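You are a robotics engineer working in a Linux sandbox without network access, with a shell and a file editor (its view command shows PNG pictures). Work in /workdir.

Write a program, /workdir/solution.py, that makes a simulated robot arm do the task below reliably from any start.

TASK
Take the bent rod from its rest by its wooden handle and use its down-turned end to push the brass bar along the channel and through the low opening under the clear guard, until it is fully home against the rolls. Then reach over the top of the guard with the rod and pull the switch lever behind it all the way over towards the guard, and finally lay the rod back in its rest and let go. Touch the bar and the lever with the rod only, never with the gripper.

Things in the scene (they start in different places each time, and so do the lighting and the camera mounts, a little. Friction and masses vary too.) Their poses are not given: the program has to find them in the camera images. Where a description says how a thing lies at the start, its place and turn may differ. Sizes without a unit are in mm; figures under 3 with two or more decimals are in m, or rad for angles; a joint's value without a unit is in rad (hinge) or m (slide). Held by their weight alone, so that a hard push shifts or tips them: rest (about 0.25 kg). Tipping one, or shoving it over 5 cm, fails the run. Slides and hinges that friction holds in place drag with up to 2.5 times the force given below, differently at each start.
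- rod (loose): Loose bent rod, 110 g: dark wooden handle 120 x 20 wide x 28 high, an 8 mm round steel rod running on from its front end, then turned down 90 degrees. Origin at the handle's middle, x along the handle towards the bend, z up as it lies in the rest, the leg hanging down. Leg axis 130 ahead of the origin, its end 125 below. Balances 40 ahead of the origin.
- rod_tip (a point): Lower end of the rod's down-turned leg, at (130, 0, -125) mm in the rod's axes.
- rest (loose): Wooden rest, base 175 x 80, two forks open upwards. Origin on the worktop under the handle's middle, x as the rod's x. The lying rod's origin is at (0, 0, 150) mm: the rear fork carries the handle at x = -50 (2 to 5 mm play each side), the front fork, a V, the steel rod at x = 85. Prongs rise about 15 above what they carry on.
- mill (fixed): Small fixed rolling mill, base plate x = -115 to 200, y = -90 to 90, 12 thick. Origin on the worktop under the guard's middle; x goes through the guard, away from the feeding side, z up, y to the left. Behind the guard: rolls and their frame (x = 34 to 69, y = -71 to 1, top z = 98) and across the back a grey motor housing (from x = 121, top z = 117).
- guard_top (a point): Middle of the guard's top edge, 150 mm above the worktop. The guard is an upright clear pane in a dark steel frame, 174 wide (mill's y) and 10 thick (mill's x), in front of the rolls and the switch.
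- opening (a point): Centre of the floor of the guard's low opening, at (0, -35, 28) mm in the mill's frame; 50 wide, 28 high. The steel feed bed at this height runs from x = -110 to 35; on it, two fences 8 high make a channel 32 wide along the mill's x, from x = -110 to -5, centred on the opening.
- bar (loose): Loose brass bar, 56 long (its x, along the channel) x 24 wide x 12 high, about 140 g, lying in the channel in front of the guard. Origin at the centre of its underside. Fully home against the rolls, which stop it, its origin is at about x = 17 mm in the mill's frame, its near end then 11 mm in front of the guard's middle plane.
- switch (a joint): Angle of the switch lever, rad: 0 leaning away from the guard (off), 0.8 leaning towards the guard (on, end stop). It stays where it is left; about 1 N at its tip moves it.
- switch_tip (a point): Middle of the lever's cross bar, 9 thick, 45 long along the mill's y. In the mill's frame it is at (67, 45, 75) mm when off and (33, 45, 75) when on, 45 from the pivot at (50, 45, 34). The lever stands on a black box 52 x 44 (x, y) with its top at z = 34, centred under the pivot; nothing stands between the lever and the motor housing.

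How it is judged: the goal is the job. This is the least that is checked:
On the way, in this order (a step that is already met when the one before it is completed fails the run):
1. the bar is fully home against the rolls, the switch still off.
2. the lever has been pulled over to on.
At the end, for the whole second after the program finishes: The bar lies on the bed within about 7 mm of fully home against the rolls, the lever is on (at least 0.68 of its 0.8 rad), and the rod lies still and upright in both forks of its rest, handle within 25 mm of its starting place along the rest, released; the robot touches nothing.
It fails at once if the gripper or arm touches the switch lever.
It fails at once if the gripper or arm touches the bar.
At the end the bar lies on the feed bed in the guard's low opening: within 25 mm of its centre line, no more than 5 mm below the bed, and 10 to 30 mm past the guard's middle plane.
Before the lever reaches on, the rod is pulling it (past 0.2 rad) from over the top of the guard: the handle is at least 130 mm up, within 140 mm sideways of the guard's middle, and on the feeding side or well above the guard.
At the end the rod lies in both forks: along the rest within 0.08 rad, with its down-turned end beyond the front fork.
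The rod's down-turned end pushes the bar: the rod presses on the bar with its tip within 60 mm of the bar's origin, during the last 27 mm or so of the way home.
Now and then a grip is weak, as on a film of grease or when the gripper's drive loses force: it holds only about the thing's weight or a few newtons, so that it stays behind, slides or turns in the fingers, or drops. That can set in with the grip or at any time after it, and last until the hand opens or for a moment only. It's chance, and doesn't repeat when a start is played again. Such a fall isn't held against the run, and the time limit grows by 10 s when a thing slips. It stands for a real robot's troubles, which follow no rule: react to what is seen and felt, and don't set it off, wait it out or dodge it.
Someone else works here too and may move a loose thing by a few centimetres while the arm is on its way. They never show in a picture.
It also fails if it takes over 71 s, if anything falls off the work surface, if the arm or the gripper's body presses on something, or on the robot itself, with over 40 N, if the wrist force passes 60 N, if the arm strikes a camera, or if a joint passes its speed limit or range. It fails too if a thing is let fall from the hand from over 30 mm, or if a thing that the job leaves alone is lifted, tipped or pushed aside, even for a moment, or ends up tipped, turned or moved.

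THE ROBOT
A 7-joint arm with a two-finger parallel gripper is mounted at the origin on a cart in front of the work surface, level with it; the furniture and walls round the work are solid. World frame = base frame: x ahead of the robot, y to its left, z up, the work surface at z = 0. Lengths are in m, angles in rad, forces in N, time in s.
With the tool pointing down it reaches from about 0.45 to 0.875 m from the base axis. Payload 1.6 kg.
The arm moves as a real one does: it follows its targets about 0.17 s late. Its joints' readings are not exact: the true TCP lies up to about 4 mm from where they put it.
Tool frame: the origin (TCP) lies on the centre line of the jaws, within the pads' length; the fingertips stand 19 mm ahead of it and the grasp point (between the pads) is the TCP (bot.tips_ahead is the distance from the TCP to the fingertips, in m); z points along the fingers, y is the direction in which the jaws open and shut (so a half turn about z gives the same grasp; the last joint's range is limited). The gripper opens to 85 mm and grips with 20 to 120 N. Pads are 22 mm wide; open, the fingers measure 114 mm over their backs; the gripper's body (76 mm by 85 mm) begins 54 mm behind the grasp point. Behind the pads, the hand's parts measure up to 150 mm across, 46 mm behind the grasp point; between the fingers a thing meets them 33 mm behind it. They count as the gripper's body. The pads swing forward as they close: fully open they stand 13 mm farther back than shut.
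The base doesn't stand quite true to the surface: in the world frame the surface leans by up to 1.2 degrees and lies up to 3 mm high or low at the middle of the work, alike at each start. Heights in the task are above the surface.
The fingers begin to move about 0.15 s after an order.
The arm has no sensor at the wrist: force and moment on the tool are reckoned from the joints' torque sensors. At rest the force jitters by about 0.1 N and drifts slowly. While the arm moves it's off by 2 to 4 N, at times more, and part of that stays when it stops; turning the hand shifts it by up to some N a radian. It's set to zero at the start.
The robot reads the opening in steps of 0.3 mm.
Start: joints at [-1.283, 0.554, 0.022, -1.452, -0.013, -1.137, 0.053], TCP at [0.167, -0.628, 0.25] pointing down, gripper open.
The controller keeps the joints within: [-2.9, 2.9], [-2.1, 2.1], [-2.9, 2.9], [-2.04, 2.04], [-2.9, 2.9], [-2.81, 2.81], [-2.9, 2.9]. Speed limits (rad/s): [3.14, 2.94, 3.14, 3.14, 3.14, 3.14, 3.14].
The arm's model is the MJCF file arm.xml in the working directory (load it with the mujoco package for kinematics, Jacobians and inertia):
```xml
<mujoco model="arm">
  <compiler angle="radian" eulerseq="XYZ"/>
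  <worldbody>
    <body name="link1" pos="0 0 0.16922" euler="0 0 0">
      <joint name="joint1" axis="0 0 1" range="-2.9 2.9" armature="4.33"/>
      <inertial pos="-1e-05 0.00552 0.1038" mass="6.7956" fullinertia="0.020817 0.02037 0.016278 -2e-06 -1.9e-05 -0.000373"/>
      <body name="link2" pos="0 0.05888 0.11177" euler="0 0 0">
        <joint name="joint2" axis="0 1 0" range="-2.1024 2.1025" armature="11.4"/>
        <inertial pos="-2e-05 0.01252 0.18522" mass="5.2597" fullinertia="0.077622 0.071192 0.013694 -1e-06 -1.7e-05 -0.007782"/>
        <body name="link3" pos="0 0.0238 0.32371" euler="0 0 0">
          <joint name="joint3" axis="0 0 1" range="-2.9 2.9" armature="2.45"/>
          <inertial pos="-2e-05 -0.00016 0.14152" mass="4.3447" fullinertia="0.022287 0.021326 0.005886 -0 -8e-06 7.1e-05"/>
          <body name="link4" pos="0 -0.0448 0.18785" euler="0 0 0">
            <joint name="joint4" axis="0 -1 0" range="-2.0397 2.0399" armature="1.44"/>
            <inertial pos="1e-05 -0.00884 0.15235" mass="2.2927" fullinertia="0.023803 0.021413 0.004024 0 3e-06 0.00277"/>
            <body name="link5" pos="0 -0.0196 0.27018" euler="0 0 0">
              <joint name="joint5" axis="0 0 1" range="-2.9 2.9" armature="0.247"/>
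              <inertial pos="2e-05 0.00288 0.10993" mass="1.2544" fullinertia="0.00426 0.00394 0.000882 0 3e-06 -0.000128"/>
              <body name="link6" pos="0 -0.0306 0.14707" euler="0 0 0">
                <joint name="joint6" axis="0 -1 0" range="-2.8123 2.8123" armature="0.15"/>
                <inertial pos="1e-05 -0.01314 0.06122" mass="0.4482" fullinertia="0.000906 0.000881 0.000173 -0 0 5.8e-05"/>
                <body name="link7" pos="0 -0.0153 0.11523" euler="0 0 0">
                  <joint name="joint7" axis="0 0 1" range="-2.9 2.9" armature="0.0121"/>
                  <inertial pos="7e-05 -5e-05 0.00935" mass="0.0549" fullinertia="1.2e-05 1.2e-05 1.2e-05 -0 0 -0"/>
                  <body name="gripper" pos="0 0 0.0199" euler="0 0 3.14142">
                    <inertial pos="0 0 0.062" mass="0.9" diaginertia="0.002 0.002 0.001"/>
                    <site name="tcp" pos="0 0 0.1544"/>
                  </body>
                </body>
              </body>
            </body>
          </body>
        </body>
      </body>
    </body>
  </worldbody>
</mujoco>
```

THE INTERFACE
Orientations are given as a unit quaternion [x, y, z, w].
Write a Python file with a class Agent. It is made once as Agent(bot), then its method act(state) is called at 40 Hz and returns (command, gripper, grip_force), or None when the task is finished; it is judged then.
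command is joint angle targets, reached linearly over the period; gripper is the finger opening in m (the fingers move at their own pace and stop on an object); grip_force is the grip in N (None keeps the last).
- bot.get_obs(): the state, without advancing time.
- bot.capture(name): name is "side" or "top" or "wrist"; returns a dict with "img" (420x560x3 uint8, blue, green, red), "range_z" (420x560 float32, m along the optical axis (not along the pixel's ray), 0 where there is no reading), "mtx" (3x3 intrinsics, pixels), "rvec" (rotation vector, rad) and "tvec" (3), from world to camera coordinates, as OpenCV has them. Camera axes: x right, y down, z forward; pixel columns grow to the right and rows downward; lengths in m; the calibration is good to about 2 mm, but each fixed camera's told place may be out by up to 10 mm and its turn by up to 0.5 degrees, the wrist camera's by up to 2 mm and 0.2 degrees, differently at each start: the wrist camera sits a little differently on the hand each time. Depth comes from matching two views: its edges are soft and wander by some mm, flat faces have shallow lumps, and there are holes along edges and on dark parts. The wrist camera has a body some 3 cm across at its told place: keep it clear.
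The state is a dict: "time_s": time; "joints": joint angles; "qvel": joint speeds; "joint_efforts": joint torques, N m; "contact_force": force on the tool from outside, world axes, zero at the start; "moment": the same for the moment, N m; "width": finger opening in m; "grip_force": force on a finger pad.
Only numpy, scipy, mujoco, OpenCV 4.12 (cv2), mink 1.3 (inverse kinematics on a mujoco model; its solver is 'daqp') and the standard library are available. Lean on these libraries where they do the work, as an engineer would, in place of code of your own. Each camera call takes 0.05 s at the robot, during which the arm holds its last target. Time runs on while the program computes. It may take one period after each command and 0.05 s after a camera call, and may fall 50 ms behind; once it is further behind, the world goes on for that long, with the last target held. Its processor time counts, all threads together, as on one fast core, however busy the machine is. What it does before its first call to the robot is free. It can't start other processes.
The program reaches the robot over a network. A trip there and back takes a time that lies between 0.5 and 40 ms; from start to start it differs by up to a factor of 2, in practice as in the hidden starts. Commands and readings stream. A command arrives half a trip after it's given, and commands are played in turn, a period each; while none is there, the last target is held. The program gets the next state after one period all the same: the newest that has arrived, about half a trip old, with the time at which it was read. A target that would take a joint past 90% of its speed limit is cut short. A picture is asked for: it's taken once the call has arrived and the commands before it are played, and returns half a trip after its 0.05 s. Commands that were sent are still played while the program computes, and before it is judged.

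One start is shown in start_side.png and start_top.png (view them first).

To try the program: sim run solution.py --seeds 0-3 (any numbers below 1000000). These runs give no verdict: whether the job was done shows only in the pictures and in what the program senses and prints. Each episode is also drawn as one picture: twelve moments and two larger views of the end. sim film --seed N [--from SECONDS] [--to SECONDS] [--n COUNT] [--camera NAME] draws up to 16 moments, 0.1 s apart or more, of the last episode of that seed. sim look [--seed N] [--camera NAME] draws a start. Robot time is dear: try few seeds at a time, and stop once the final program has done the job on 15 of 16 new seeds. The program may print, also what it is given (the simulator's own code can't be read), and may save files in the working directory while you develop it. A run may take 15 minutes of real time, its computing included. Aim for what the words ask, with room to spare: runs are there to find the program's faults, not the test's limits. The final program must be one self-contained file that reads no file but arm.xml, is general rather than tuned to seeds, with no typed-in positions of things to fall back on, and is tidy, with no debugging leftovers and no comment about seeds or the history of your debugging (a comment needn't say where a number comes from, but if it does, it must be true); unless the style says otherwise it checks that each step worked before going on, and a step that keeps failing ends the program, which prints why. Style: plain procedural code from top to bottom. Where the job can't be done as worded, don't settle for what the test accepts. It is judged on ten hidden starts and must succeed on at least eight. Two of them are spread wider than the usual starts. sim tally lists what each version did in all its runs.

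View /workdir/start_side.png

View /workdir/start_top.png

```bash
cd /workdir; ls -la; sim --help; sim run --help; sim look --help; sim film --help; nproc; python -V
```

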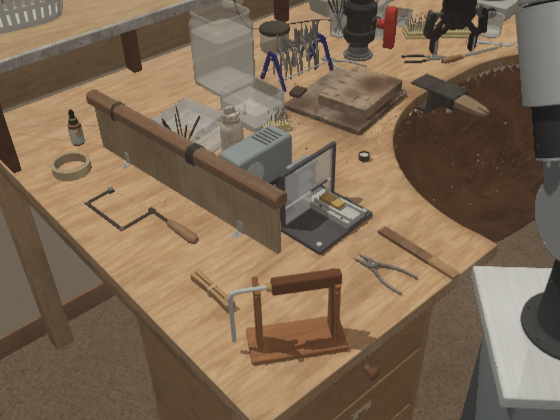

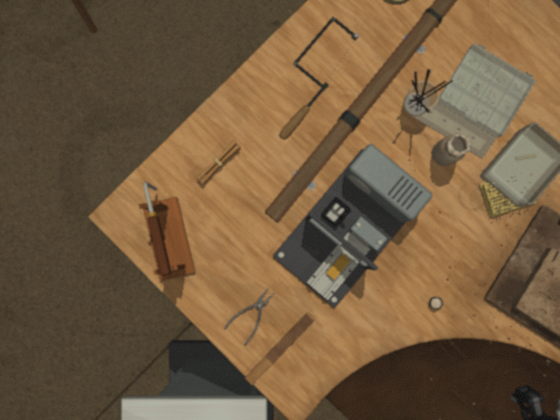

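```text
total 660
drwxr-xr-x  3 agent agent   4096 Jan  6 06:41 .
drwxr-xr-x 23 root  root    4096 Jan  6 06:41 ..
-rw-r--r--  1 agent agent   2410 Jan  1  1970 arm.xml
drwxr-xr-x  2 agent agent   4096 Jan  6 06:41 pics
-rw-r--r--  1 agent agent 307780 Jan  1  1970 start_side.png
-rw-r--r--  1 agent agent 346760 Jan  1  1970 start_top.png
usage: sim [-h] {run,look,film,tally} ...

positional arguments:
  {run,look,film,tally}

options:
  -h, --help            show this help message and exit
usage: sim run [-h] [--seeds SEEDS] [--film] program

positional arguments:
  program

options:
  -h, --help     show this help message and exit
  --seeds SEEDS
  --film
usage: sim look [-h] [--seed SEED] [--camera CAMERA]

options:
  -h, --help       show this help message and exit
  --seed SEED
  --camera CAMERA
usage: sim film [-h] [--seed SEED] [--from START] [--to STOP] [--n N]
                [--camera CAMERA]

options:
  -h, --help       show this help message and exit
  --seed SEED
  --from START
  --to STOP
  --n N
  --camera CAMERA
4
Python 3.13.15
```

```bash
cd /workdir; for s in 1 2 3 4 5 6; do sim look --seed $s; done; sim look --seed 1 --camera wrist; ls pics; sim tally; python -c "import matplotlib; print('mpl')"; pip list 2>/dev/null
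```

```text
picture: /workdir/pics/look_1.png
picture: /workdir/pics/look_2.png
picture: /workdir/pics/look_3.png
picture: /workdir/pics/look_4.png
picture: /workdir/pics/look_5.png
picture: /workdir/pics/look_6.png
picture: /workdir/pics/look_7.png
look_1.png
look_2.png
look_3.png
look_4.png
look_5.png
look_6.png
look_7.png
no runs yet
Traceback (most recent call last):
  File "<string>", line 1, in <module>
    import matplotlib; print('mpl')
    ^^^^^^^^^^^^^^^^^
ModuleNotFoundError: No module named 'matplotlib'
```

```bash
cd /workdir; python -c "
import cv2,numpy as np
im=[cv2.imread(f'pics/look_{i}.png') for i in range(1,8)]
print([i.shape for i in im])
cv2.imwrite('m.png',np.vstack([np.hstack(im[0:2]),np.hstack(im[2:4]),np.hstack(im[4:6])]))
"
```

View /workdir/m.png

View /workdir/pics/look_7.png

```text
[(420, 560, 3), (420, 560, 3), (420, 560, 3), (420, 560, 3), (420, 560, 3), (420, 560, 3), (420, 560, 3)]
```

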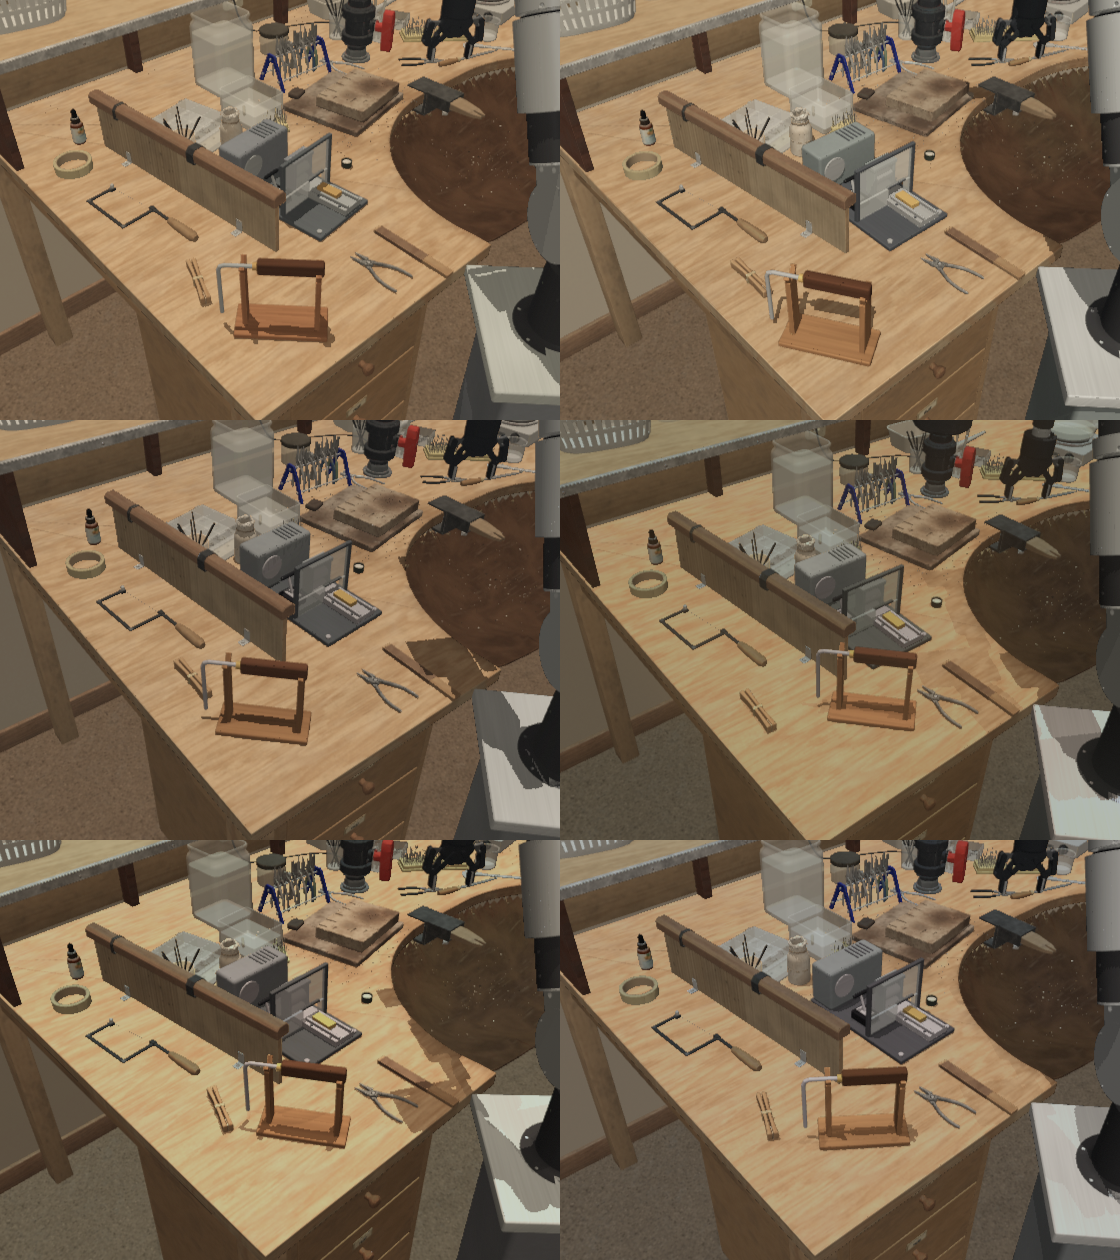

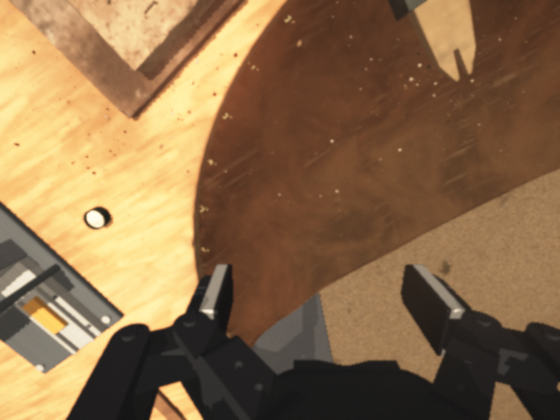

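```bash
cd /workdir; mkdir -p d; cat > grab.py <<'E'
import numpy as np, pickle, os, glob
class Agent:
    def __init__(s,bot): s.bot=bot
    def act(s,st):
        d={n:s.bot.capture(n) for n in ('side','top','wrist')}
        d['st']=st
        n=len(glob.glob('d/g*.pkl'))
        pickle.dump(d,open(f'd/g{n}_{os.getpid()}.pkl','wb'))
        print(st,s.bot.tips_ahead,[a for a in dir(s.bot) if a[0]!='_'])
        return None
E
time sim run grab.py --seeds 0-5; ls d
```

```text
seed 0: ran (1.52 s)
  peaks (forces smoothed over 0.04 s; joint_speed as a share of its limit): {'wrist_N': 0.02, 'joint_speed': 0.0}
  printed:
    {'time_s': 0.0, 'joints': array([-1.28283014,  0.5537137 ,  0.02245918, -1.45253299, -0.01292744,
           -1.13657319,  0.05280398]), 'qvel': array([-0.00093608, -0.00037299, -0.00063185, -0.00062598,  0.00047233,
            0.00309704,  0.00026597]), 'joint_efforts': array([ 5.95567614e-01, -4.53793122e+01, -1.41157011e+00,  1.26822301e+01,
           -5.03547208e-01, -8.98979866e-03,  5.64137343e-03]), 'contact_force': array([0., 0., 0.]), 'moment': array([-0.00380163, -0.00245903, -0.00571825]), 'grip_force': 0.0, 'width': 0.085514} 0.019 ['IKError', 'capture', 'get_obs', 'tips_ahead']
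seed 1: ran (1.54 s)
  peaks (forces smoothed over 0.04 s; joint_speed as a share of its limit): {'wrist_N': 0.02, 'joint_speed': 0.0}
  printed:
    {'time_s': 0.0, 'joints': array([-1.28282757,  0.55371606,  0.02245559, -1.45253554, -0.01292671,
           -1.1365664 ,  0.05279891]), 'qvel': array([-7.93472933e-04, -1.08131923e-05,  1.22877753e-03,  2.17691536e-04,
            5.94744916e-04,  2.35678471e-03,  5.45369064e-04]), 'joint_efforts': array([ 5.96390723e-01, -4.53731875e+01, -1.40862574e+00,  1.26895209e+01,
           -4.98091387e-01, -6.63747807e-03,  5.54547683e-03]), 'contact_force': array([0., 0., 0.]), 'moment': array([ 0.00564283, -0.01291053,  0.00381971]), 'grip_force': 0.0, 'width': 0.085514} 0.019 ['IKError', 'capture', 'get_obs', 'tips_ahead']
seed 2: ran (1.51 s)
  peaks (forces smoothed over 0.04 s; joint_speed as a share of its limit): {'wrist_N': 0.02, 'joint_speed': 0.0}
  printed:
    {'time_s': 0.0, 'joints': array([-1.28282411,  0.55371615,  0.02245725, -1.45253323, -0.01292951,
           -1.13656434,  0.05280062]), 'qvel': array([ 0.00064709,  0.00037829,  0.00076026, -0.00133696,  0.00047436,
            0.00185917,  0.00024391]), 'joint_efforts': array([ 5.95457121e-01, -4.53788093e+01, -1.41777961e+00,  1.26821633e+01,
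           -5.01869276e-01, -8.57412281e-03, -9.83476799e-04]), 'contact_force': array([0., 0., 0.]), 'moment': array([ 0.00142113,  0.00741411, -0.004038  ]), 'grip_force': 0.0, 'width': 0.085514} 0.019 ['IKError', 'capture', 'get_obs', 'tips_ahead']
seed 3: ran (1.53 s)
  peaks (forces smoothed over 0.04 s; joint_speed as a share of its limit): {'wrist_N': 0.02, 'joint_speed': 0.0}
  printed:
    {'time_s': 0.0, 'joints': array([-1.2828266 ,  0.55371568,  0.02245468, -1.45253352, -0.01292326,
           -1.13656775,  0.05280143]), 'qvel': array([ 1.38027694e-04,  5.70768832e-04, -1.66355041e-05, -1.10989708e-03,
            1.87237633e-06,  1.02313868e-03,  1.16729782e-04]), 'joint_efforts': array([ 6.01675306e-01, -4.53761938e+01, -1.41458196e+00,  1.26765699e+01,
           -5.02028508e-01, -5.01918312e-03,  6.82373154e-03]), 'contact_force': array([0., 0., 0.]), 'moment': array([-0.00375555, -0.00522089, -0.00798365]), 'grip_force': 0.0, 'width': 0.085514} 0.019 ['IKError', 'capture', 'get_obs', 'tips_ahead']
seed 4: ran (1.52 s)
  peaks (forces smoothed over 0.04 s; joint_speed as a share of its limit): {'wrist_N': 0.02, 'joint_speed': 0.0}
  printed:
    {'time_s': 0.0, 'joints': array([-1.28282696,  0.55371617,  0.02245652, -1.45253146, -0.01292618,
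           -1.13656793,  0.05279586]), 'qvel': array([-0.00024281, -0.00040217, -0.0002719 , -0.00039598,  0.00037591,
            0.00142117,  0.0001142 ]), 'joint_efforts': array([ 5.97655083e-01, -4.53837661e+01, -1.41682013e+00,  1.26832865e+01,
           -5.04814717e-01, -5.11056972e-04, -2.46718882e-03]), 'contact_force': array([0., 0., 0.]), 'moment': array([ 0.01482896, -0.01065078,  0.01592461]), 'grip_force': 0.0, 'width': 0.085514} 0.019 ['IKError', 'capture', 'get_obs', 'tips_ahead']
seed 5: ran (1.52 s)
  peaks (forces smoothed over 0.04 s; joint_speed as a share of its limit): {'wrist_N': 0.02, 'joint_speed': 0.0}
  printed:
    {'time_s': 0.0, 'joints': array([-1.28282641,  0.55371344,  0.02245585, -1.45253744, -0.01292569,
           -1.13657115,  0.05279508]), 'qvel': array([-0.00043919, -0.00083358,  0.00047238, -0.00064119,  0.00043174,
            0.00038653, -0.00045123]), 'joint_efforts': array([ 6.00209687e-01, -4.53852537e+01, -1.41120673e+00,  1.26737508e+01,
           -5.05919937e-01, -1.00951864e-02,  8.14077800e-03]), 'contact_force': array([0., 0., 0.]), 'moment': array([-0.00125322,  0.00335447,  0.00537725]), 'grip_force': 0.0, 'width': 0.085514} 0.019 ['IKError', 'capture', 'get_obs', 'tips_ahead']
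6 run
g0_991.pkl
g1_994.pkl
g2_995.pkl
g3_990.pkl
g4_1026.pkl
g5_1023.pkl

real	0m13.375s
user	0m0.037s
sys	0m0.008s
```

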